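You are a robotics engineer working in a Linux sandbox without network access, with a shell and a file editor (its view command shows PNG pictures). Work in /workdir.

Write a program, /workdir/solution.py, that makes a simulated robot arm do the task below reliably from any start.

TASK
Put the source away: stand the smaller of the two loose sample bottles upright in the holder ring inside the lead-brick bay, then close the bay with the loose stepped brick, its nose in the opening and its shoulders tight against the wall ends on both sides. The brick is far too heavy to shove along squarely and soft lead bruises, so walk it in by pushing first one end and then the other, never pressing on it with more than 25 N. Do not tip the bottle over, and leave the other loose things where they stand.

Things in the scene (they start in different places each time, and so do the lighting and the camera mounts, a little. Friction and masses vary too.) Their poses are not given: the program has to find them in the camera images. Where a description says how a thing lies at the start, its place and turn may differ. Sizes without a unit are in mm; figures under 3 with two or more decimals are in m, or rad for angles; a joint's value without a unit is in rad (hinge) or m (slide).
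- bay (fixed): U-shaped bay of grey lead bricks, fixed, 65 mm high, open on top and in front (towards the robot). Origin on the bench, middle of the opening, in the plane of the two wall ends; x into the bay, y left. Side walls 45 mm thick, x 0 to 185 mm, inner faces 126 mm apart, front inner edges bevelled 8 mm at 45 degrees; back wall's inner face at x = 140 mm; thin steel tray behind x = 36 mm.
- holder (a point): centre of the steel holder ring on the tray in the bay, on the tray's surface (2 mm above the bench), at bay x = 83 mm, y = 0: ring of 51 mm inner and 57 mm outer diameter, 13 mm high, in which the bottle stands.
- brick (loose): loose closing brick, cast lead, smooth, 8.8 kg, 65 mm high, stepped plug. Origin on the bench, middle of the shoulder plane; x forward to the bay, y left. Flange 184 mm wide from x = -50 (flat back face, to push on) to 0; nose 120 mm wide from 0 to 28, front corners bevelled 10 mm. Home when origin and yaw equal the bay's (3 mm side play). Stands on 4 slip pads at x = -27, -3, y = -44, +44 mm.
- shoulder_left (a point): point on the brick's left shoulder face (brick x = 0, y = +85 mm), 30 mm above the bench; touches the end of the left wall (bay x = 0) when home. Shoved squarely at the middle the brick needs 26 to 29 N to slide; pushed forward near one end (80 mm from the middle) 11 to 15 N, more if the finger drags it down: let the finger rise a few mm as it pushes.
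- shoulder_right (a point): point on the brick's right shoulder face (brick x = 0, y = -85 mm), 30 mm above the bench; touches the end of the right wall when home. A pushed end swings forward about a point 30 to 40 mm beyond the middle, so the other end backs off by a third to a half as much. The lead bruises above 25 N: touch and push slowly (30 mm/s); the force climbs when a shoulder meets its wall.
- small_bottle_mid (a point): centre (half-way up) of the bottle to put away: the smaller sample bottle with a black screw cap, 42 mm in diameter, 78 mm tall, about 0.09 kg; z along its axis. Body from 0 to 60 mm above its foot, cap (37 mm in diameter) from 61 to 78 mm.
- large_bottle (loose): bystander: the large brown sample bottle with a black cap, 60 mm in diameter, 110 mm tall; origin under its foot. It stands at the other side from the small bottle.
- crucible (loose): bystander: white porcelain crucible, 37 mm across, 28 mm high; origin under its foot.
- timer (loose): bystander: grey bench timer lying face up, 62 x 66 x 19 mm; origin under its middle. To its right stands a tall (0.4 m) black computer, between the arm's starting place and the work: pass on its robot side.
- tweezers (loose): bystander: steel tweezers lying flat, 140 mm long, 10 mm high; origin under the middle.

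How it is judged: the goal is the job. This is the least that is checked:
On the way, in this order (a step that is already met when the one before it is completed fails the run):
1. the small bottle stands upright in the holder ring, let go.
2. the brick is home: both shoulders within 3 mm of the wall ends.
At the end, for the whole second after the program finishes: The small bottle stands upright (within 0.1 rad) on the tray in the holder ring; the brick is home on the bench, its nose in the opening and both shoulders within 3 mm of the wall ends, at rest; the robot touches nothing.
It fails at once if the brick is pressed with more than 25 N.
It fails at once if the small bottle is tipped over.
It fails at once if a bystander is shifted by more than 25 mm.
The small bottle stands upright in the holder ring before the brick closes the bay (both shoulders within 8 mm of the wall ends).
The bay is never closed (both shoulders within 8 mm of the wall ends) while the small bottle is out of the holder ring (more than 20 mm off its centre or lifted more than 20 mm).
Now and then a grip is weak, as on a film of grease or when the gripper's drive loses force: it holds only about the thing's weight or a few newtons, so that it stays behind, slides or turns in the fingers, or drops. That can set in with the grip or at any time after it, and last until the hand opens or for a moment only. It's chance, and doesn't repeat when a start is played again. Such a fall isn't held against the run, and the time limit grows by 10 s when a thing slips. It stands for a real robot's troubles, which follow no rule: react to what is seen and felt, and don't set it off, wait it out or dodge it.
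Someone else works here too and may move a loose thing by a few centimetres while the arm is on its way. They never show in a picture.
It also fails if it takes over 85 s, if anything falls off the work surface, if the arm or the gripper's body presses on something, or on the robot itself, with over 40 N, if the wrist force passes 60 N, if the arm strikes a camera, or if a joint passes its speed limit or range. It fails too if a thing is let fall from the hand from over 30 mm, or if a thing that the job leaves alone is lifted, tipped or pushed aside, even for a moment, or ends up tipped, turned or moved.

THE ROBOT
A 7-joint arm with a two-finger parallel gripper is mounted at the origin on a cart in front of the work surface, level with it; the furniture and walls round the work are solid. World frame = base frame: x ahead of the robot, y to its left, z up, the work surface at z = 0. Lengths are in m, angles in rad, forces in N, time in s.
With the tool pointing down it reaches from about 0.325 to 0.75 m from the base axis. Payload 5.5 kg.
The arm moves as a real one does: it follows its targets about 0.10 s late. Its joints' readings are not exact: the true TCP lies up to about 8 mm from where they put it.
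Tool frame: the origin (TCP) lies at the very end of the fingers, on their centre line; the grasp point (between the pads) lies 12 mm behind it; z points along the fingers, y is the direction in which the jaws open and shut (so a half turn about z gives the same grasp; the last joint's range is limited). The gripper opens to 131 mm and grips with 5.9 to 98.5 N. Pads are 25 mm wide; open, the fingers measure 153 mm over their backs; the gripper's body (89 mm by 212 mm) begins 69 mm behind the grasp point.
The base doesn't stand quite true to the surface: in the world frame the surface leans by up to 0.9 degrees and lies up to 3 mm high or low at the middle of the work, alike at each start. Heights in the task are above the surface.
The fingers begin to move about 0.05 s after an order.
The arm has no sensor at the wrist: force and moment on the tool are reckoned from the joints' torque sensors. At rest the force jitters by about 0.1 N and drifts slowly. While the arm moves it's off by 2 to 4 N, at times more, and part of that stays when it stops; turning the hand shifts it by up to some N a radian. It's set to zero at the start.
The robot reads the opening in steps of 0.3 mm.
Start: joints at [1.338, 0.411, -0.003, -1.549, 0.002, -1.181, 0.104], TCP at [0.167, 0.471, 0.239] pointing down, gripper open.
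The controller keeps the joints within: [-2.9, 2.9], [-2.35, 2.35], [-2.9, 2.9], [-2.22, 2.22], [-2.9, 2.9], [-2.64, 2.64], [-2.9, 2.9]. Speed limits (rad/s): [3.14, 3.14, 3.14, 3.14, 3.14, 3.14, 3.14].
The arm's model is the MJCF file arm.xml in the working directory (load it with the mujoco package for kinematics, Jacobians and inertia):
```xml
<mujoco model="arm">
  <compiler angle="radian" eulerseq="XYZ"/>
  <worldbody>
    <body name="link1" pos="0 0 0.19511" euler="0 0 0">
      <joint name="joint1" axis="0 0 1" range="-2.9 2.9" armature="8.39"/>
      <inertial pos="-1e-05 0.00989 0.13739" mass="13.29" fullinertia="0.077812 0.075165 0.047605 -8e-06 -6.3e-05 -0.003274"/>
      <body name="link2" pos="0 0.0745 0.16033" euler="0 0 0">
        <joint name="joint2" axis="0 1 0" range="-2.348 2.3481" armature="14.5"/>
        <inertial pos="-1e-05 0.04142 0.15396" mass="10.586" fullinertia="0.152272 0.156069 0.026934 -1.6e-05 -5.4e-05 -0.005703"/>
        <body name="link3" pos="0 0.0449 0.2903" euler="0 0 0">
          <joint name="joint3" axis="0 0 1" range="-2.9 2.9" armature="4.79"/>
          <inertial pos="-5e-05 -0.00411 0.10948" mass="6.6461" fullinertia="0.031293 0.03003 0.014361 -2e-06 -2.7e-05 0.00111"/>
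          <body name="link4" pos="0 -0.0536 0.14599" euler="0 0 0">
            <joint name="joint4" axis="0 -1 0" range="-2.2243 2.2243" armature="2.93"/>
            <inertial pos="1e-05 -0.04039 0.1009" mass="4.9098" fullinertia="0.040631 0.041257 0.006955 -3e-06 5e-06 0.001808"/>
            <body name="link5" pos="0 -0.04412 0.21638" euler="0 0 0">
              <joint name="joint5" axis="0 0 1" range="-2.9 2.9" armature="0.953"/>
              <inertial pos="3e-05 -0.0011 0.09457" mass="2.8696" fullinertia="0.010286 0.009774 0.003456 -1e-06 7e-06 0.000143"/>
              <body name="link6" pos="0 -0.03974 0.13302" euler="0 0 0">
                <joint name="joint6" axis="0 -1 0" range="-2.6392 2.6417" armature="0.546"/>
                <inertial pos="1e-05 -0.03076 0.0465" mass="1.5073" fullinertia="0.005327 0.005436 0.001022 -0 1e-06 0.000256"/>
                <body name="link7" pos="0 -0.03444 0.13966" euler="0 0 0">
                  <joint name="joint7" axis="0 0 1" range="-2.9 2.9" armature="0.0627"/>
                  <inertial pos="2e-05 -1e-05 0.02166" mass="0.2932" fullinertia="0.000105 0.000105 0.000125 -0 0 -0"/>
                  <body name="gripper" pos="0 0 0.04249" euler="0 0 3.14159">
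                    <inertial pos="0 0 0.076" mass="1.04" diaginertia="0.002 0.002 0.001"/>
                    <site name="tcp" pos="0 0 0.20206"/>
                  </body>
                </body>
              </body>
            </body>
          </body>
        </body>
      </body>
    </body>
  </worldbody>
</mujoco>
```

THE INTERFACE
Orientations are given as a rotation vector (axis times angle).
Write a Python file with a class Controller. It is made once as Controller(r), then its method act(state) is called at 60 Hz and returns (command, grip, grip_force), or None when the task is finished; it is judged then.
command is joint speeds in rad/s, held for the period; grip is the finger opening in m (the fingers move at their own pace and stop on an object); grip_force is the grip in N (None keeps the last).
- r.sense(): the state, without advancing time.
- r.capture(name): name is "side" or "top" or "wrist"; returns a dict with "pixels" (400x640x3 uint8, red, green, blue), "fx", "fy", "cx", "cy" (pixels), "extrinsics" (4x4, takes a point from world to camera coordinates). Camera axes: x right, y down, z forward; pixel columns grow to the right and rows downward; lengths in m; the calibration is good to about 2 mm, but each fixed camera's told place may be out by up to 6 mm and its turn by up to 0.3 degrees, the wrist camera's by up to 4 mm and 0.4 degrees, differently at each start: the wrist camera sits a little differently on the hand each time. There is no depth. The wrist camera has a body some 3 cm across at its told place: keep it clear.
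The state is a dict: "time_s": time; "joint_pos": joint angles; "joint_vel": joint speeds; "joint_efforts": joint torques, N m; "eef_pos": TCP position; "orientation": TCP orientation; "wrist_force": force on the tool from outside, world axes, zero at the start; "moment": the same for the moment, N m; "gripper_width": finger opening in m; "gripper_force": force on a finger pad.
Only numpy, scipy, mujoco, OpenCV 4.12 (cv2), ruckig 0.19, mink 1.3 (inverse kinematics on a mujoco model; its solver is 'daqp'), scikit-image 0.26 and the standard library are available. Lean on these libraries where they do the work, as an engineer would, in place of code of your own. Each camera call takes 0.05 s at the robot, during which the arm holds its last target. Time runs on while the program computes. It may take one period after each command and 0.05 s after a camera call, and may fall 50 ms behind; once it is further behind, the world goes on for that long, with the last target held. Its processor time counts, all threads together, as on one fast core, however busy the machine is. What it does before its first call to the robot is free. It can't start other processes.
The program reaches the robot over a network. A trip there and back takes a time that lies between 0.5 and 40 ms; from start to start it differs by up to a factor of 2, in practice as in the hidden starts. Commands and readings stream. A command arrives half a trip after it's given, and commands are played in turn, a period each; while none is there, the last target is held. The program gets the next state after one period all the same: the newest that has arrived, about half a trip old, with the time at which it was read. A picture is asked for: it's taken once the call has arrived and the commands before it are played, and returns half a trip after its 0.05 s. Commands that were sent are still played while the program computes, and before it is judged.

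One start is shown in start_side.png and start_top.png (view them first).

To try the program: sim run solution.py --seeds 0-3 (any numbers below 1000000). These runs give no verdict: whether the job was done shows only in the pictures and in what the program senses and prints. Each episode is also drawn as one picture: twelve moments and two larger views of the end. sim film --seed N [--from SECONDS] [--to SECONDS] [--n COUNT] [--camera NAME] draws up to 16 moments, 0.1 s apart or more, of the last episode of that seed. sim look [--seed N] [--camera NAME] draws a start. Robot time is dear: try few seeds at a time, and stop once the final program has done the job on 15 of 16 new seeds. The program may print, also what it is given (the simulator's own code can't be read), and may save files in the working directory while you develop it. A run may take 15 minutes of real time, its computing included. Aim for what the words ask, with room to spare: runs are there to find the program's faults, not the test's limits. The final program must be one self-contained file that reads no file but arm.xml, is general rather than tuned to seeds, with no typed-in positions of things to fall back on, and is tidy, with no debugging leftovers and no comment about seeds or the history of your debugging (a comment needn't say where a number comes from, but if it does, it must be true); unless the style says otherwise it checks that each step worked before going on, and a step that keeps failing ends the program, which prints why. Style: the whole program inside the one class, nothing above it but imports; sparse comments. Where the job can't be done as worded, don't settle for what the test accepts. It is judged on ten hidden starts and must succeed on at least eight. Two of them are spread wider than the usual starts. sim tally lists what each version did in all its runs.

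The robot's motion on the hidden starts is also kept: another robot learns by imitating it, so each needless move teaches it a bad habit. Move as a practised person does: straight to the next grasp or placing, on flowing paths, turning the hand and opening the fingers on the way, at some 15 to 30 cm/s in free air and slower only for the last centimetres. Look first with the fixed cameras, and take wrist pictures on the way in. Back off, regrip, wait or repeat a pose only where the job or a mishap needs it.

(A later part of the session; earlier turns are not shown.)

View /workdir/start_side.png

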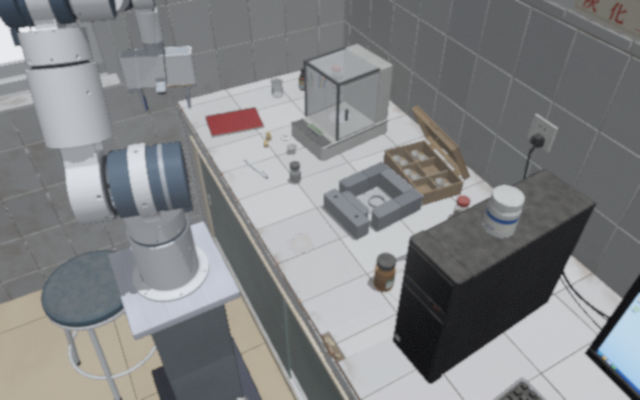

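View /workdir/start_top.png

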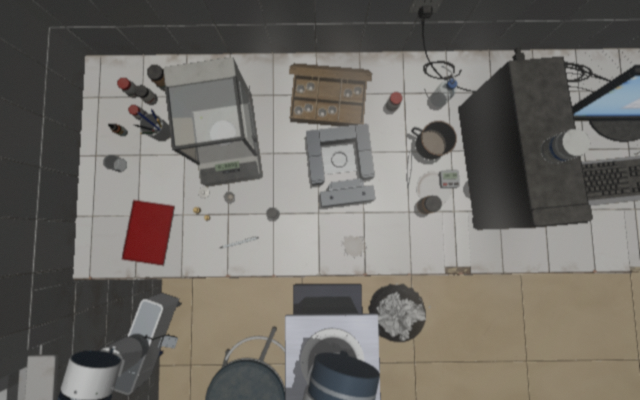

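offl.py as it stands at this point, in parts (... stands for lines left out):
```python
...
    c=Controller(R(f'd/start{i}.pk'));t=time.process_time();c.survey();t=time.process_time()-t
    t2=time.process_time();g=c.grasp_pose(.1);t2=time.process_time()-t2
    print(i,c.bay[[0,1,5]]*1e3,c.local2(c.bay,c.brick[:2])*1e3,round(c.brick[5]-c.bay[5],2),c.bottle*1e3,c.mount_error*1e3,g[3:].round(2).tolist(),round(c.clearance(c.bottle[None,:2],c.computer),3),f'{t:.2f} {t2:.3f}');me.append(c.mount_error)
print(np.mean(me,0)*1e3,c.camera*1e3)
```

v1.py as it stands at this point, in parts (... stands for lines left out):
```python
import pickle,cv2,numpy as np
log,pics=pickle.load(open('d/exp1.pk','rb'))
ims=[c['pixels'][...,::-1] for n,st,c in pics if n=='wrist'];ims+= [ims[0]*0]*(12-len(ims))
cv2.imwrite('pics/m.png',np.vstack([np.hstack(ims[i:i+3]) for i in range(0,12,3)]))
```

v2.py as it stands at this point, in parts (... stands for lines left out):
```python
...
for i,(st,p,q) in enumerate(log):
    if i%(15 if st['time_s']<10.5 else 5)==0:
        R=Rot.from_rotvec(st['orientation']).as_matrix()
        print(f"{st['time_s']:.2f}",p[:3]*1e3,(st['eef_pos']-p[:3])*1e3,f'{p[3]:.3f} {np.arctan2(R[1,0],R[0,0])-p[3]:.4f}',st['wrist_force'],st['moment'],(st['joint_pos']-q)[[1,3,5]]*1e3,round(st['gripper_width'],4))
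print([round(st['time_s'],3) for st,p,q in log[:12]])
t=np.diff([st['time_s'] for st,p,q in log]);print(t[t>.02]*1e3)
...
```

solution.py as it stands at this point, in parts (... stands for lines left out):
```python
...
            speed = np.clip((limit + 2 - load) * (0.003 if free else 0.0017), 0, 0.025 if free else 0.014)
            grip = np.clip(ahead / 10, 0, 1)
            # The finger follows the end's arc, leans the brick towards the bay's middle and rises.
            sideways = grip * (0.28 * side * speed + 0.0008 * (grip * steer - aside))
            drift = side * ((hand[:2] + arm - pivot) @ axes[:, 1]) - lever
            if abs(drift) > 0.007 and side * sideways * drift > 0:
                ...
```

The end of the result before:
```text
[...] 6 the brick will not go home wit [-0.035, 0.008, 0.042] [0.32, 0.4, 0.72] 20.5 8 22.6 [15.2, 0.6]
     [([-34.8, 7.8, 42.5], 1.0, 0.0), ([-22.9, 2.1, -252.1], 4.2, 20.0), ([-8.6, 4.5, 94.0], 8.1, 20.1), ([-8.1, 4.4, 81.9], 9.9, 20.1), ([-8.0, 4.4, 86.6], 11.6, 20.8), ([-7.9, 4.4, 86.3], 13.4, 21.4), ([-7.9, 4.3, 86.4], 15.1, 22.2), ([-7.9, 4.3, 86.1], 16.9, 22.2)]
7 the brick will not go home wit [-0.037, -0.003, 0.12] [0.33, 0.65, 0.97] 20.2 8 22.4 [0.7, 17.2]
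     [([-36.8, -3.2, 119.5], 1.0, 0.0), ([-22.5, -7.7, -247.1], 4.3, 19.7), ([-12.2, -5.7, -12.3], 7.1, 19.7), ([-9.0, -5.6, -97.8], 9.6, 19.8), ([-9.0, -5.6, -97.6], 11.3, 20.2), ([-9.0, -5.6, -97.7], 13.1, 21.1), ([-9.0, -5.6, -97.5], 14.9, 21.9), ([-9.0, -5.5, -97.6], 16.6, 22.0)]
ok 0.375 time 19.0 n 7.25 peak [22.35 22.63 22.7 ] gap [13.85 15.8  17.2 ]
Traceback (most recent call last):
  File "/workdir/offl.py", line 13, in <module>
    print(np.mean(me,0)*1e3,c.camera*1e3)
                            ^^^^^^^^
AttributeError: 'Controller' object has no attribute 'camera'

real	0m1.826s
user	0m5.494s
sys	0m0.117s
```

```bash
cd /workdir; cat > devtail.py <<'E'

import pickle,os,time
np.set_printoptions(precision=1,suppress=True,linewidth=200)
Base=Controller
class Controller(Base):
    def __init__(s,r):
        s.L=[];s.V=[];s.E=[];super().__init__(r)
    def say(s,*a): s.E.append(a);print(f"{s.state['time_s']:.2f}",*a)
    def look(s,n):
        v=super().look(n);s.V.append(dict(name=n,t=s.state['time_s'],view={k:x for k,x in v.items() if k!='log'},fits=[]));return v
    def refine(s,view,edges,pose,*a,**k):
        p,f=super().refine(view,edges,pose,*a,**k);s.V[-1]['fits'].append((edges,p,f,pose.copy()));return p,f
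    def fits(s): return [round(float(f[2]),2) for f in s.V[-1]['fits']]
    def survey(s):
        super().survey();s.say('survey bay',s.bay*1e3,'bottle',s.bottle*1e3,'mount',s.mount_error*1e3)
    def sight_bottle(s,*a,**k):
        r=super().sight_bottle(*a,**k);s.say('bottle',None if r is None else r*1e3,s.fits(),'hand',s.state['eef_pos']*1e3);return r
    def sight_holder(s,*a,**k):
        r=super().sight_holder(*a,**k);s.say('holder',r,s.holder()*1e3,s.bay[3:]*1e3,'foot',s.foot*1e3,s.fits());return r
    def touch_down(s):
        yield from super().touch_down();s.say('down',(s.from_hand(s.foot)-s.holder())*1e3)
    def sight_brick(s,*a,**k):
        super().sight_brick(*a,**k);s.say('brick',np.r_[s.local2(s.bay,s.brick[:2]),(s.brick-s.bay)[[5,2]]]*1e3,'gaps',s.gaps()*1e3,'bay',s.bay[[0,1,2,5]]*1e3,s.fits(),getattr(s,'note',''));s.note=''
    def stroke(s,side,*a,**k):
        n=len(s.L);b=s.brick.copy();r=yield from super().stroke(side,*a,**k)
        F=np.array([s.tare-l[0]['wrist_force'] for l in s.L[n:]]);m=np.linalg.norm(F,axis=1)
        s.note=f'side {side} {np.array(a)} blocked {r} max {m.max():.1f} med {np.median(F[m>min(8,m.max()-1)],0)}';return r
    def act(s,st):
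        out=super().act(st)
        s.L.append((st,s.pose(),s.opening,s.touching,s.V and len(s.V),getattr(s,'tare',None)))
        if out is None:
            name=f"d/run_{s.bay[0]*1e3:.0f}_{os.getpid()}.pk";pickle.dump((s.L,s.V),open(name,'wb'));print(name)
        return out
E
cat > go.sh <<'E'
cat solution.py devtail.py > dev.py; sim run dev.py --seeds $1
E
sed -i 's/,c.camera\*1e3//' offl.py
sed -i 's/0.28 \* side \* speed + 0.0008 \* (grip/(0.28 * side + 0.025 * steer) * speed + 0.0012 * (grip/' solution.py; sh go.sh 7
```

```text
seed 7: ran (30.02 s, 0.14 s of it while the program computed)
  peaks (forces smoothed over 0.04 s; joint_speed as a share of its limit): {'wrist_N': 20.84, 'joint_speed': 0.3}
  printed:
    0.00 survey bay [492.3 -38.3   0.1  -0.   -0.2 -64.8] bottle [428. 162.   0.] mount [-0.5 -0.5  0. ]
    1.71 bottle [421.4 169.7  -6.1] [0.75] hand [376.5 226.  159.7]
    2.23 bottle [418.8 172.4 -11. ] [1.0] hand [428.5 165.3 116.9]
    5.17 holder True [572.1 -36.9   1.6] [  2.   -2.2 -66.8] foot [-0.  -0.3 30.8] [0.86, 0.84]
    5.92 holder True [572.5 -36.8   1.8] [  3.1  -0.7 -67. ] foot [ 0.8 -0.3 29. ] [0.86, 0.88]
    8.52 down [-0.4 -1.7 -7.6]
    9.22 bottle [573.2 -38.1  -7. ] [0.97] hand [569.2 -38.4  77.5]
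    10.17 brick [-33.7   5.6 120.6  -0.4] gaps [43.9 23.5] bay [489.3 -32.6  -0.5 -66.6] [0.85, 0.76] 
    11.01 brick [-32.6   5.3 119.2   1.4] gaps [42.7 22.5] bay [488.2 -33.1  -0.6 -67.1] [0.72, 0.86] 
    14.82 brick [ -20.9   -5.  -239.7    0.6] gaps [ 0.7 41.1] bay [488.4 -32.2  -0.6 -67.2] [0.67, 0.81] side 1 [19.] blocked True max 21.1 med [12.7 -6.6  0.9]
    18.79 brick [ -8.9   3.3 111.9   0.7] gaps [18.3 -0.6] bay [488.6 -32.8  -0.3 -66.9] [0.64, 0.92] side -1 [19.] blocked True max 20.3 med [13.8  1.8  1. ]
    21.76 brick [ -3.7  -0.4 -50.5   1.1] gaps [-0.6  7.9] bay [488.5 -32.3  -0.6 -66.8] [0.65, 0.8] side 1 [19.] blocked True max 20.1 med [12.6 -3.3  0.2]
    24.01 brick [-1.4  0.7 31.2  0.9] gaps [ 4.1 -1.2] bay [488.7 -32.6  -0.3 -66.7] [0.64, 0.86] side -1 [19.] blocked True max 20.7 med [11.9 -2.  -1.4]
    26.03 brick [ -0.4   0.  -12.8   0.9] gaps [-0.7  1.5] bay [488.6 -32.3  -0.5 -66.7] [0.68, 0.81] side 1 [19.] blocked True max 21.7 med [11.5 -1.2 -3.8]
    27.93 brick [0.2 0.5 9.8 1. ] gaps [ 0.6 -1.1] bay [488.8 -32.6  -0.3 -66.5] [0.66, 0.86] side -1 [19.] blocked True max 21.2 med [12.5 -3.3 -3. ]
    28.55 brick [-0.5  0.7 10.6 -0.7] gaps [ 1.4 -0.4] bay [488.5 -32.8  -0.3 -67.3] [0.63, 0.94] 
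    Done: the bottle is in the holder and the bay is closed.
    d/run_488_1417.pk
seed 7 drawn, picture: /workdir/pics/film_14_7.png
1 run
```

View /workdir/pics/film_14_7.png

```bash
cd /workdir; cat > show.py <<'E'
import sys,pickle,cv2,numpy as np
from solution import Controller as C
L,V=pickle.load(open(sys.argv[1],'rb'));V=[v for v in V if v['name']=='wrist'][1:]
if len(sys.argv)>2: V=[V[int(i)] for i in sys.argv[2].split(',')]
f=1.5 if len(V)<=8 else 1;w=2 if len(V)<=8 else 3;ims=[]
for v in V:
    im=cv2.resize(v['view']['pixels'][:290,:,::-1],None,fx=f,fy=f,interpolation=cv2.INTER_CUBIC)
    for e,p,q,p0 in v['fits']:
        for u in C.project(v['view'],C.place3(p,e[:,:3])): cv2.circle(im,tuple(np.round((u+.5)*f-.5).astype(int)),0,(0,0,255),-1)
    cv2.putText(im,f"{v['t']:.2f}",(5,20),0,.6,(0,255,255));ims.append(im)
ims+=[ims[0]*0]*(-len(ims)%w)
cv2.imwrite('pics/m.png',np.vstack([np.hstack(ims[i:i+w]) for i in range(0,len(ims),w)]))
E
cat > tl.py <<'E'
import sys,pickle,numpy as np
np.set_printoptions(precision=1,suppress=True,linewidth=200)
L,V=pickle.load(open(sys.argv[1],'rb'));a,b,n=map(float,sys.argv[2:5])
for st,p,o,t,nv,tare in [l for l in L if a<=l[0]['time_s']<=b][::int(n)]:
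    print(f"{st['time_s']:.2f}",p[:4]*1e3,(st['eef_pos']-p[:3])*1e3,st['wrist_force']-(0 if tare is None else tare),f"{st['gripper_width']*1e3:.1f} {st['gripper_force']:.1f}",int(t),nv)
E
python show.py d/run_488_1417.pk 0,1,2,3,4,5,6,13; python tl.py d/run_488_1417.pk 0 19 6
```

View /workdir/pics/m.png

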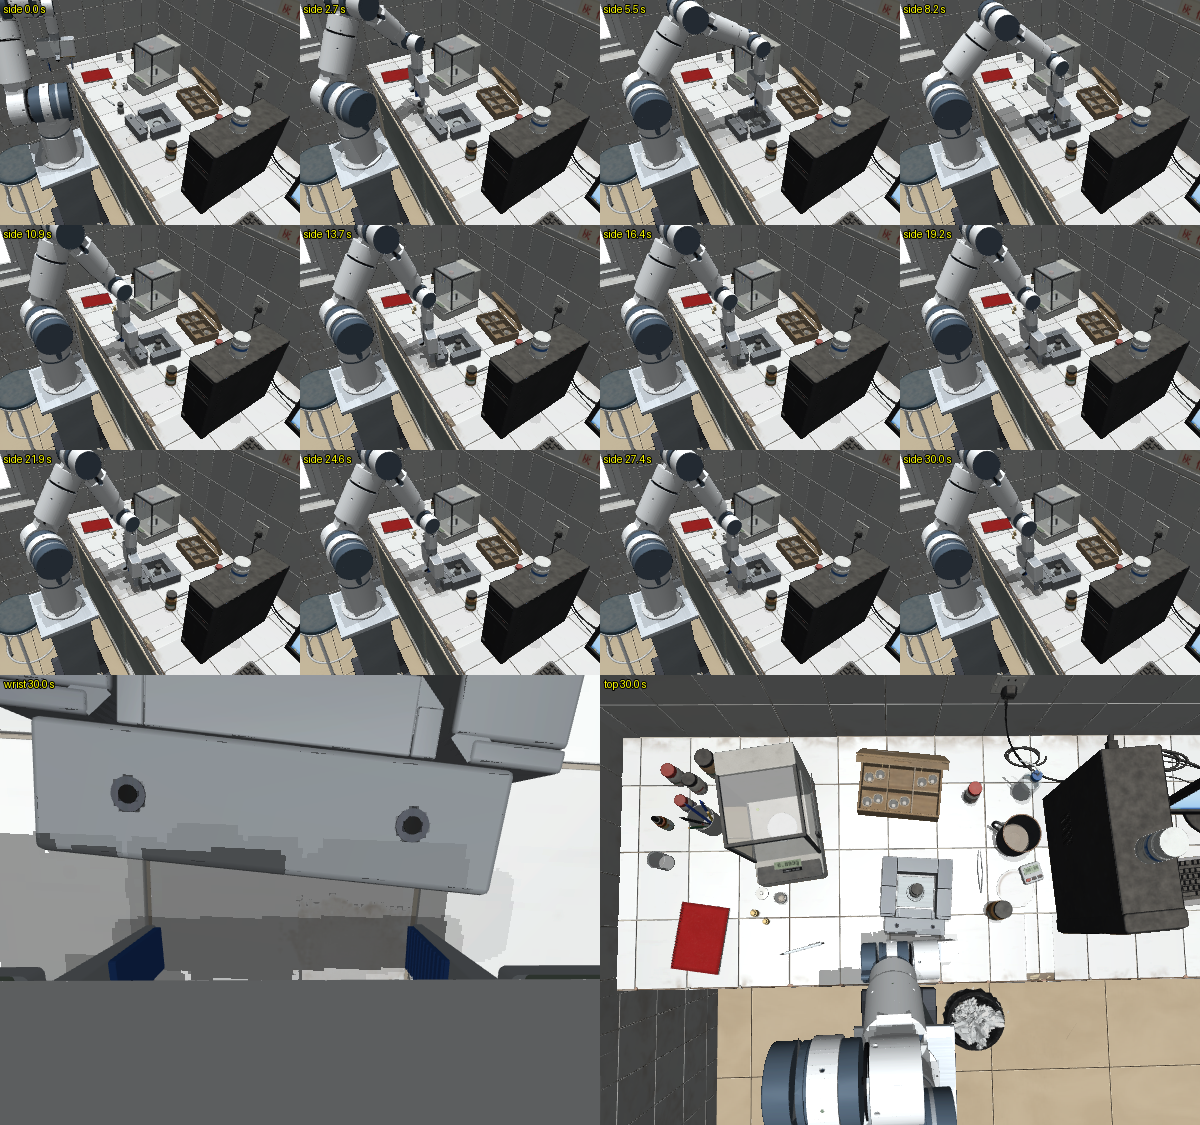

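```text
0.00 [ 165.   467.4  232.7 1230.7] [-0.  0.  0.] [0. 0. 0.] 131.0 0.0 0 2
0.36 [ 166.8  465.3  232.  1221.8] [-1.7  2.2  0.9] [-0.3  1.2  1. ] 130.8 0.0 0 2
0.46 [ 175.4  455.4  228.8 1179.6] [-10.2  12.1   4. ] [-1.5  0.8  0.5] 114.9 0.0 0 2
0.56 [ 191.1  437.1  223.  1102.3] [-20.6  27.3   9.8] [-0.4  1.6  0.4] 92.7 0.0 0 2
0.66 [ 209.3  416.   216.2 1012.5] [-25.8  33.9  13. ] [-1.1  0.9  2. ] 85.8 0.0 0 2
0.76 [227.6 394.7 209.4 922.4] [-25.8  34.2  13.6] [-1.  -0.1  0.3] 85.2 0.0 0 2
0.86 [245.9 373.5 202.6 832.4] [-25.2  33.7  13.7] [ 1.2 -1.3  1.3] 85.0 0.0 0 2
0.96 [264.1 352.3 195.9 742.4] [-24.8  33.5  13.6] [ 1.8 -1.   1. ] 85.0 0.0 0 2
1.06 [282.4 331.1 189.1 652.4] [-24.7  33.3  13.4] [1.1 0.2 0.6] 85.0 0.0 0 2
1.16 [300.7 309.9 182.3 562.4] [-24.7  33.2  13.3] [ 0.4 -0.7  0.2] 85.0 0.0 0 2
1.26 [318.9 288.6 175.5 472.4] [-24.7  33.   13.1] [-1.1 -0.4  1.4] 85.0 0.0 0 2
1.36 [337.2 267.4 168.7 382.4] [-24.3  33.3  14.7] [-0.6 -1.   1.6] 85.0 0.0 0 2
1.46 [355.5 246.2 161.9 292.4] [-23.8  33.8  16.1] [-0.3 -0.4  1.1] 85.0 0.0 0 2
1.56 [373.8 225.  155.1 202.4] [-23.9  33.6  15.8] [ 0.1 -1.5 -0. ] 85.0 0.0 0 2
1.66 [392.  203.8 148.4 112.4] [-24.   33.3  15.3] [-1.3 -2.7  0.9] 85.0 0.0 0 2
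1.85 [409.7 183.2 141.2  25.7] [-13.6  12.2   7.5] [ 1.3 -6.2 -0.5] 85.0 0.0 0 3
1.95 [421.7 168.4 130.4 -29.4] [-19.   24.9  16.9] [-1.4  2.   1.9] 85.0 0.0 0 3
2.05 [424.9 162.6 118.  -45.8] [-7.3 14.5 21.5] [ 0.8 -2.7  1.7] 85.0 0.0 0 3
2.15 [423.5 164.8 106.1 -53.8] [ 3.1  1.7 21.1] [ 0.4 -3.7 -1.5] 85.0 0.0 0 3
2.34 [422.  169.   99.6 -61.5] [ 3.8 -2.1  5.5] [-0.2 -2.8 -0.7] 85.0 0.0 0 4
2.44 [421.5 169.9  98.9 -62.6] [ 3.  -0.8  3.3] [-0.6 -2.7  1.3] 85.0 0.0 0 4
2.54 [421.1 170.2  96.6 -62.9] [2.9 1.1 4.6] [-1.1 -0.8  0.3] 85.0 0.0 0 4
2.64 [420.8 170.6  86.5 -63.2] [ 2.5  1.2 13.4] [-0.4 -1.1  1.5] 85.0 0.0 0 4
2.74 [420.4 170.9  71.7 -63.5] [ 2.8  1.2 21.8] [-0.2 -1.6  2. ] 85.0 0.0 0 4
2.84 [420.1 171.2  56.7 -63.8] [ 1.7  0.4 22.7] [ 0.9 -2.5  0.9] 85.0 0.0 0 4
2.94 [419.7 171.6  41.7 -64. ] [ 0.9 -0.1 21.9] [ 1.1 -2.8  0.1] 85.0 0.0 0 4
3.04 [419.4 171.9  28.4 -64.3] [ 0.7 -0.2 20. ] [-0.6 -2.6  0.9] 85.0 0.0 0 4
3.14 [419.  172.2  22.5 -64.6] [ 0.5 -0.3 11.3] [ 0.  -2.6 -0.6] 85.0 0.0 0 4
3.24 [418.8 172.4  22.  -64.8] [-0.8 -0.7  1.4] [-0.8 -2.7  0.2] 85.0 0.0 0 4
3.34 [418.8 172.4  22.  -64.8] [-0.7 -0.1 -0.7] [-0.  -2.9  0.4] 83.2 0.0 0 4
3.44 [418.8 172.4  22.  -64.8] [-0.3  0.4 -0.7] [-0.8 -2.7  0.2] 65.1 0.0 0 4
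3.54 [418.8 172.4  22.  -64.8] [-0.2  0.2 -0.6] [-0.9 -5.5  1.8] 42.3 0.1 0 4
3.64 [418.8 172.4  22.  -64.8] [-0.2  0.3 -0.6] [-1.4 -3.1  3.5] 40.9 15.0 0 4
3.74 [418.8 172.4  23.3 -64.8] [-0.3  0.3 -2. ] [-1.5 -3.4  0.8] 40.9 15.0 0 4
3.84 [418.8 172.4  31.8 -64.8] [-0.4  0.3 -9.8] [-1.3 -3.1 -2.5] 40.9 14.9 0 4
3.94 [418.8 172.4  49.2 -64.8] [ -1.3   0.2 -22.8] [ 0.1 -2.9 -1.2] 40.9 14.9 0 4
4.04 [418.8 172.4  73.2 -64.8] [ -4.3  -1.5 -34.1] [-0.4 -3.6 -2.9] 40.9 14.9 0 4
4.14 [420.4 170.3  98.6 -64.8] [ -4.9   1.2 -37.8] [-2.1 -2.8 -0.5] 40.9 14.9 0 4
4.24 [427.5 160.3 119.2 -64.8] [-10.9  11.7 -32.7] [-2.  -3.1 -0.3] 40.9 14.9 0 4
4.34 [440.9 141.8 131.1 -64.8] [-19.3  26.5 -20. ] [-1.2 -1.2  0.5] 40.9 14.9 0 4
4.44 [457.2 119.2 134.4 -64.8] [-24.4  35.5  -6.5] [-0.2 -0.2  0.8] 40.9 14.9 0 4
4.54 [473.6  96.5 134.5 -64.8] [-25.   36.5   1.6] [-1.1 -2.6  1.2] 40.9 14.9 0 4
4.64 [490.   73.8 134.5 -64.8] [-23.9  36.2   4.6] [-0.5 -1.2  0.6] 40.9 14.9 0 4
4.74 [506.4  51.1 134.5 -64.8] [-24.7  35.5   3.8] [-1.1 -3.1 -0.5] 40.9 14.9 0 4
4.84 [522.8  28.4 134.5 -64.8] [-24.9  35.5   3.3] [ 0.5 -2.8 -0.1] 40.9 14.9 0 4
4.94 [539.2   5.7 134.5 -64.8] [-25.   35.7   3. ] [-0.4 -3.4 -0.2] 40.9 14.9 0 4
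5.04 [555.3 -16.7 134.5 -64.8] [-24.8  35.5   2.7] [ 0.3 -3.9  0.3] 40.9 14.9 0 4
5.14 [567.8 -33.9 134.5 -64.8] [-20.9  30.3   2.4] [-0.5 -3.4  0.4] 40.9 14.9 0 4
5.33 [573.4 -42.4 133.7 -64.8] [-5.7  6.7  1.1] [ 0.9 -6.2 -1.1] 40.9 14.9 0 5
5.43 [573.6 -43.1 126.8 -64.8] [-2.6  7.5  8.4] [1.1 0.1 0.2] 40.9 14.9 0 5
5.53 [573.3 -42.  112.9 -64.8] [ 0.   0.5 19.1] [-1.3 -3.   1.5] 40.9 14.9 0 5
5.63 [573.1 -40.9  97.9 -64.8] [ 4.   0.5 23.6] [ 2.2 -2.8  0.4] 40.9 14.9 0 5
5.73 [572.8 -39.8  82.9 -64.8] [ 1.7 -1.4 21.9] [-0.2 -2.5  1.3] 40.9 14.9 0 5
5.83 [572.5 -38.7  69.4 -64.8] [ 1.3 -1.8 20. ] [-0.7 -1.8 -0.6] 40.9 14.9 0 5
6.03 [572.3 -37.6  63.  -64.8] [-0.9 -1.1  0.7] [-0.7 -3.9 -1.4] 40.9 14.9 1 6
6.13 [572.2 -37.5  63.4 -64.8] [-0.3 -0.5 -1. ] [-0.1 -2.2 -0.3] 40.9 14.9 1 6
6.23 [572.2 -37.4  63.5 -64.8] [ 0.5 -0.2 -1.2] [-0.5 -2.6 -0.9] 40.9 14.9 1 6
6.33 [572.1 -37.4  60.2 -64.8] [ 0.4 -0.6  2.3] [-0.5 -2.3  0.8] 40.9 14.9 1 6
6.43 [572.1 -37.3  56.7 -64.8] [ 0.3 -0.7  5.1] [-0.8 -2.7  1.5] 40.9 14.9 1 6
6.53 [572.  -37.3  53.2 -64.8] [ 0.6 -1.   5.4] [ 0.5 -2.8  0.6] 40.9 14.9 1 6
6.63 [572.  -37.2  49.7 -64.8] [-0.1 -1.   4.6] [ 1.7 -3.1  0.7] 40.9 14.9 1 6
6.73 [571.9 -37.2  46.2 -64.8] [-0.2 -1.   4.3] [-0.3 -2.5 -1.4] 40.9 14.9 1 6
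6.83 [571.8 -37.1  42.7 -64.8] [-0.2 -1.   4.2] [ 0.4 -2.7 -0.3] 40.9 14.9 1 6
6.93 [571.8 -37.1  39.2 -64.8] [-0.1 -1.2  4.2] [-1.2 -4.3 -0.2] 40.9 14.9 1 6
7.03 [571.7 -37.   35.8 -64.8] [-0.1 -1.2  4.1] [-0.9 -1.6 -1. ] 40.9 14.9 1 6
7.13 [571.7 -37.   35.2 -64.8] [-0.2 -1.1  1.2] [-0.1 -2.5  0.2] 40.9 14.9 1 6
7.23 [571.7 -37.   35.4 -64.8] [-0.8 -1.  -1.5] [-1.1 -2.   0.4] 40.9 14.9 1 6
7.33 [571.7 -37.   34.4 -64.8] [-0.4 -1.4 -0.1] [ 0.5 -1.5  0.4] 40.9 14.9 1 6
7.43 [571.7 -37.   33.4 -64.8] [-0.5 -1.7  0.6] [ 0.1 -1.9  0.6] 40.9 14.9 1 6
7.53 [571.7 -37.   32.4 -64.8] [ 0.4 -1.5  1.4] [-0.4 -2.9  0.2] 40.9 14.9 1 6
7.63 [571.7 -37.   31.4 -64.8] [-0.2 -1.7  1. ] [ 0.8 -2.8  0.8] 40.9 14.9 1 6
7.73 [571.7 -37.   30.4 -64.8] [-0.4 -1.6  0.8] [-0.4 -1.7  0.8] 40.9 14.9 1 6
7.83 [571.7 -37.   29.4 -64.8] [-0.3 -1.6  0.7] [ 0.1 -2.  -0.2] 40.9 14.9 1 6
7.93 [571.7 -37.   28.4 -64.8] [-0.3 -1.6  0.7] [-0.8 -2.3 -0.5] 40.9 14.9 1 6
8.03 [571.7 -37.   27.4 -64.8] [-0.4 -1.6  0.7] [ 0.4 -3.2 -0.2] 40.9 14.9 1 6
8.13 [571.7 -37.   26.4 -64.8] [-0.3 -1.6  0.7] [-1.  -3.3 -1.2] 40.9 14.9 1 6
8.23 [571.7 -37.   25.4 -64.8] [-0.4 -1.6  0.7] [-0.3 -4.4 -1.9] 40.9 14.9 1 6
8.33 [571.7 -37.   24.4 -64.8] [-0.4 -1.6  0.7] [-0.1 -4.4 -0.3] 40.9 14.9 1 6
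8.43 [571.7 -37.   24.1 -64.8] [-0.4 -1.6 -0.1] [-0.1 -3.8 -0.4] 40.9 14.9 1 6
8.53 [571.7 -37.   24.2 -64.8] [-0.5 -1.6 -1.1] [ 0.5 -4.6  0.3] 40.9 14.9 0 6
8.63 [571.7 -37.   24.2 -64.8] [-0.3 -1.7 -0.9] [-0.3 -4.6  1.1] 42.6 0.0 0 6
8.73 [571.7 -37.   25.  -64.8] [-0.5 -1.7 -1.8] [-0.  -4.   0.5] 59.9 0.0 0 6
8.83 [571.7 -37.   32.  -64.8] [-0.3 -1.7 -8.7] [-0.  -3.5  0.2] 65.4 0.0 0 6
8.93 [571.7 -37.   47.9 -64.8] [ -2.2  -1.4 -23.9] [ 0.1 -2.1 -1.3] 66.0 0.0 0 6
9.03 [571.7 -37.   70.7 -64.8] [ -5.8  -1.4 -35.8] [-0.5 -2.  -1. ] 66.0 0.0 0 6
9.13 [571.7 -37.   93.1 -64.8] [ -4.2  -1.4 -36.4] [ 0.5 -3.3  0.8] 66.0 0.0 0 6
9.33 [571.7 -37.  108.1 -64.8] [-0.  -1.5 -6.8] [-0.6 -3.3  2.5] 66.0 0.0 0 7
9.43 [568.6 -36.8 114.3 -64.9] [ 3.1 -1.2 -8.7] [-0.9 -2.7  0.6] 66.2 0.0 0 7
9.53 [557.1 -36.  114.8 -65. ] [12.1 -0.9 -5. ] [-1.  -1.7  0.1] 82.4 0.0 0 7
9.63 [536.7 -34.6 114.8 -65.2] [29.2 -1.9  0.7] [ 0.7 -4.4  2.5] 104.8 0.0 0 7
9.73 [509.7 -32.8 114.8 -65.5] [39.3 -2.5  0.4] [-0.5 -4.  -1.1] 125.9 0.0 0 7
9.83 [481.8 -30.8 114.8 -65.8] [42.9 -2.8  0.6] [-0.1 -3.4 -0.3] 130.5 0.0 0 7
9.93 [453.9 -28.9 114.8 -66.1] [43.4 -2.8  1.5] [ 0.5 -2.   0.7] 131.0 0.0 0 7
10.03 [426.1 -27.  114.8 -66.4] [43.6 -2.8  2. ] [-0.1 -1.9  0.8] 131.0 0.0 0 7
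10.13 [402.2 -25.4 114.8 -66.7] [39.8 -2.5  2.2] [-0.  -2.7 -0.5] 131.0 0.0 0 7
10.32 [386.9 -24.  114.  -62.5] [14.8 -1.2  4.2] [-2.9 -4.5  1.3] 131.0 0.0 0 8
10.43 [380.5 -22.6 107.3 -46.2] [17.1 -2.   9.4] [ 1.3 -1.9  1.5] 131.0 0.0 0 8
10.53 [380.1 -21.2  95.9 -29.6] [ 6.4 -2.1 16.7] [-0.9 -3.8  1.6] 131.0 0.0 0 8
10.62 [380.2 -20.2  87.1 -15.4] [ 4.5 -1.3 18.1] [ 0.1 -2.8  1.3] 131.0 0.0 0 8
10.72 [380.2 -20.   78.8 -13.2] [ 4.5  0.3 16.3] [-1.7 -3.3  0.1] 131.0 0.0 0 8
10.82 [380.3 -19.8  65.3 -11.8] [ 4.1  0.8 21.2] [ 0.1 -1.1  1.1] 131.0 0.0 0 8
10.93 [380.3 -19.6  50.3 -10.4] [ 4.6  0.8 25. ] [ 1.3 -2.1  4.1] 131.0 0.0 0 8
11.12 [380.4 -19.4  35.4  -9.1] [ 2.8  0.7 11. ] [ 0.9 -2.9 -0.9] 131.0 0.0 0 9
11.22 [381.9 -19.5  24.5  -8.6] [-0.3  0.2 15.8] [-2.3 -3.2  2.5] 131.0 0.0 0 9
11.32 [383.4 -19.5  21.4  -8. ] [0.3 0.6 9.4] [ 0.8 -2.9  0.7] 131.0 0.0 0 9
11.42 [383.4 -19.5  21.4  -7.9] [-1.5  0.6  0.6] [-0.9 -4.3 -0.2] 131.0 0.0 0 9
11.52 [383.4 -19.5  21.4  -7.9] [-1.4  0.7 -1.1] [ 1.8 -3.1 -0.2] 131.0 0.0 0 9
11.62 [384.3 -19.4  21.4  -8.1] [-2.2  0.6 -1.2] [ 0.1 -0.8  0.3] 131.0 0.0 1 9
11.72 [386.8 -19.3  21.4  -8.3] [-4.8  0.4 -1.2] [ 0.  -0.7  0.8] 131.0 0.0 1 9
11.82 [389.2 -19.2  21.4  -8.9] [-7.1  0.2 -1.1] [-1.6  0.5  0. ] 131.0 0.0 1 9
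11.92 [391.4 -18.9  21.4 -12.8] [-5.6  0.4 -0.8] [-1.2  0.9  0.1] 131.0 0.0 1 9
12.02 [393.8 -18.7  21.4 -15.1] [-5.1  0.4 -0.9] [-0.8  0.7 -0.8] 131.0 0.0 1 9
12.12 [396.1 -18.5  21.4 -17.9] [-5.6  0.3 -1.1] [-2.8  0.5  1.2] 131.0 1.3 1 9
12.22 [397.9 -18.2  21.5 -27.8] [-7.4 -0.1 -1.6] [-7.2  0.2  2.8] 131.0 3.5 1 9
12.32 [399.1 -17.8  21.7 -46. ] [-8.9 -0.5 -2.2] [-12.6  -0.    5. ] 131.0 5.9 1 9
12.42 [399.7 -17.6  22.1 -57.7] [-9.7 -0.5 -2.8] [-16.4   4.    4.1] 131.0 6.7 1 9
12.52 [400.4 -17.1  22.2 -71.1] [-8.6 -1.  -2.7] [-12.6   4.5  -0.9] 131.0 5.3 1 9
12.62 [401.3 -16.3  22.1 -89.7] [-8.9 -1.5 -2.4] [-11.6   5.4  -3.6] 131.0 5.3 1 9
12.72 [ 402.3  -15.6   22.1 -108.8] [-9.4 -1.6 -2.4] [-12.6   5.6  -0.1] 131.0 5.7 1 9
12.82 [ 403.3  -14.9   22.1 -127.2] [-9.2 -1.4 -2.5] [-12.7   3.8  -0.7] 131.0 5.7 1 9
12.92 [ 404.3  -14.3   22.2 -145.5] [-9.1 -1.2 -2.5] [-13.4   5.7  -0.1] 131.0 5.8 1 9
13.02 [ 405.1  -13.8   22.3 -160.1] [-8.9 -1.  -2.6] [-14.1   5.1   0.1] 131.0 5.8 1 9
13.12 [ 405.9  -13.3   22.4 -175.5] [-8.7 -0.9 -2.6] [-13.4   5.5   0.4] 131.0 5.7 1 9
13.22 [ 406.9  -12.8   22.4 -193.2] [-9.  -0.9 -2.6] [-12.5   5.1  -1.5] 131.0 5.8 1 9
13.32 [ 407.9  -12.3   22.4 -211. ] [-9.1 -0.8 -2.6] [-12.7   5.   -1.2] 131.0 5.8 1 9
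13.42 [ 408.7  -11.8   22.4 -226.6] [-8.8 -0.7 -2.5] [-11.8   6.6  -1.4] 131.0 5.7 1 9
13.52 [ 409.7  -11.3   22.4 -243.9] [-8.7 -0.7 -2.5] [-12.7   6.4  -0.7] 131.0 5.7 1 9
13.62 [ 410.7  -10.9   22.5 -260.8] [-8.8 -0.6 -2.6] [-12.7   7.4  -0.9] 131.0 5.9 1 9
13.72 [ 411.5  -10.5   22.5 -275.6] [-8.6 -0.5 -2.5] [-14.    7.1  -2.4] 131.0 5.7 1 9
13.82 [ 412.4  -10.1   22.5 -291.1] [-8.4 -0.4 -2.5] [-11.3   7.3  -1.1] 131.0 5.7 1 9
13.92 [ 413.2   -9.8   22.5 -305.1] [-8.4 -0.3 -2.6] [-13.1   7.7  -1.8] 131.0 5.9 1 9
14.02 [ 413.7   -9.6   22.5 -313.7] [-7.8 -0.1 -2.5] [-10.8   8.4  -2. ] 131.0 5.7 1 9
14.12 [ 414.4   -9.3   22.4 -324.1] [-7.6 -0.2 -2.4] [-11.9   7.3  -2.6] 131.0 5.7 1 9
14.22 [ 414.8   -9.3   22.4 -332.8] [-7.8  0.1 -2.5] [-14.9   6.5   0.1] 131.0 6.1 1 9
14.32 [ 415.2   -9.4   22.5 -340.2] [-7.4  0.4 -2.6] [-12.7   7.4   0.6] 131.0 5.9 1 9
14.42 [ 415.7   -9.3   22.5 -349.2] [-7.3  0.3 -2.6] [-12.4   7.6  -1.2] 131.0 5.9 1 9
14.52 [ 416.2   -9.2   22.6 -358. ] [-7.6  0.2 -2.5] [-12.9   8.5  -1.1] 131.0 6.0 1 9
14.62 [ 416.6   -9.1   22.6 -365.6] [-7.9  0.2 -2.6] [-14.6   8.5  -1. ] 131.0 6.8 1 9
14.72 [ 416.8   -9.    22.7 -369. ] [-8.4  0.3 -2.7] [-16.3   9.5   3.3] 131.0 8.3 1 9
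14.82 [ 413.9   -8.2   22.6 -368.7] [-5.8 -0.4 -2.7] [-17.8   9.6   5.2] 131.0 9.0 1 10
15.01 [ 412.   -10.3   22.4 -356.3] [-4.2  2.  -2.5] [-14.3   4.5   5.2] 131.0 6.9 1 10
15.11 [ 407.   -16.    22.1 -311.5] [ 0.9  7.6 -2.4] [-10.2   2.2   3.8] 131.0 4.7 1 10
15.21 [ 401.9  -21.9   21.7 -264.2] [ 6.5 10.3 -2.9] [-1.4  1.2 -0.9] 131.0 0.0 1 10
15.31 [ 399.4  -24.6   21.4 -247.1] [ 4.   6.3 -2.9] [-1.3 -0.   0.1] 131.0 0.0 1 10
15.41 [ 399.3  -24.6   21.4 -246.9] [-0.1  1.  -2.9] [-3.1  0.8 -0.9] 131.0 0.0 1 10
15.51 [ 399.3  -24.6   21.4 -246.9] [-1.   0.6 -2.8] [-2.9  1.2  0.6] 131.0 0.0 1 10
15.61 [ 400.   -24.9   21.4 -244.6] [-1.7  1.1 -2.1] [-2.8  0.8  0.4] 131.0 0.0 1 10
15.71 [ 402.   -25.8   21.4 -239.3] [-3.7  1.9 -1.6] [-2.7  0.   0.8] 131.0 0.0 1 10
15.81 [ 404.   -26.6   21.5 -233.8] [-5.8  1.7 -1.7] [-3.7  2.5 -0.2] 131.0 0.0 1 10
15.91 [ 405.8  -27.3   21.5 -226. ] [-5.6  1.6 -0.9] [-4.6  3.8 -0.4] 131.0 1.9 1 10
16.01 [ 407.   -27.8   21.5 -209.6] [-6.9  1.6 -0.5] [-10.2   5.9  -2.5] 131.0 4.7 1 10
16.11 [ 408.   -28.4   21.4 -189.7] [-7.2  1.  -0. ] [-12.7   3.9  -4. ] 131.0 4.7 1 10
16.21 [ 408.8  -28.9   21.3 -170.6] [-7.7  0.7 -0. ] [-12.4   2.5  -2.2] 131.0 5.4 1 10
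16.31 [ 409.6  -29.6   21.3 -152.3] [-8.3  0.5 -0.2] [-14.2   0.4   0.8] 131.0 5.9 1 10
16.41 [ 410.3  -30.4   21.5 -135.8] [-8.5  0.5 -0.4] [-14.   -0.8   1.8] 131.0 6.1 1 10
16.51 [ 411.   -31.2   21.6 -119.4] [-8.6  0.5 -0.5] [-15.1  -0.3   0.5] 131.0 6.0 1 10
16.61 [ 411.6  -31.9   21.7 -104.8] [-8.5  0.4 -0.4] [-15.1  -0.8  -1.5] 131.0 5.8 1 10
16.71 [412.4 -32.7  21.7 -87.8] [-8.3  0.6 -0.3] [-13.5  -1.1  -2.8] 131.0 5.6 1 10
16.81 [413.2 -33.5  21.6 -69. ] [-8.6  0.7 -0.3] [-12.8  -1.5  -1.7] 131.0 5.8 1 10
16.91 [414.1 -34.4  21.6 -50.3] [-8.7  0.6 -0.3] [-14.3  -1.3  -1.3] 131.0 5.8 1 10
17.01 [414.8 -35.1  21.7 -34.5] [-8.5  0.5 -0.3] [-13.6  -2.7  -0.8] 131.0 5.8 1 10
17.11 [415.6 -35.9  21.7 -17.3] [-8.5  0.4 -0.3] [-14.2  -1.7  -1.8] 131.0 5.8 1 10
17.21 [416.  -36.3  21.7  -7.2] [-8.3  0.  -0.4] [-13.1  -1.1  -0.1] 131.0 5.8 1 10
17.31 [416.6 -36.7  21.8   4. ] [-7.9 -0.2 -0.4] [-13.3  -2.5   0.4] 131.0 5.6 1 10
17.41 [417.  -37.1  21.9  13.1] [-8.2 -0.2 -0.4] [-14.4  -3.2  -0.7] 131.0 5.9 1 10
17.51 [417.5 -37.6  21.9  22.6] [-8.2 -0.1 -0.4] [-12.9  -3.   -1.8] 131.0 5.8 1 10
17.61 [418.1 -37.9  21.9  33.6] [-8.  -0.1 -0.3] [-13.   -1.6  -0.4] 131.0 5.6 1 10
17.71 [418.6 -38.2  21.9  45. ] [-8.1 -0.2 -0.4] [-12.8  -3.6  -2.6] 131.0 5.8 1 10
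17.81 [419.1 -38.6  21.8  54.6] [-8.2 -0.3 -0.3] [-14.5  -1.9  -2.1] 131.0 5.9 1 10
17.91 [419.6 -38.8  21.8  64.2] [-8.  -0.5 -0.3] [-14.4  -1.   -0.4] 131.0 5.8 1 10
18.01 [420.1 -39.   21.9  73.1] [-7.9 -0.5 -0.4] [-13.9  -3.    1.1] 131.0 5.9 1 10
18.11 [420.5 -39.3  22.1  81.7] [-8.  -0.4 -0.5] [-14.1  -3.3   0.6] 131.0 6.0 1 10
18.21 [421.  -39.6  22.1  90.8] [-7.9 -0.4 -0.5] [-14.4  -3.7  -1. ] 131.0 5.8 1 10
18.31 [421.5 -39.9  22.1 100.6] [-7.9 -0.3 -0.4] [-12.4  -3.4  -1.9] 131.0 5.6 1 10
18.41 [422.  -40.2  22.1 110.9] [-8.  -0.3 -0.4] [-13.1  -3.8  -1.1] 131.0 5.7 1 10
18.51 [422.5 -40.5  22.1 120.7] [-8.  -0.4 -0.4] [-13.3  -2.8  -2.9] 131.0 5.8 1 10
18.61 [423.  -40.6  22.1 128.7] [-8.9 -0.5 -0.5] [-16.2  -3.1   1.6] 131.0 7.2 1 10
18.71 [422.6 -40.5  22.3 131.7] [-9.  -0.8 -0.7] [-18.7  -1.3   6. ] 131.0 8.4 1 10
18.91 [420.1 -40.5  22.3 131.6] [-7.  -0.9 -0.7] [-17.8  -3.1   6.8] 131.0 7.9 1 11
```

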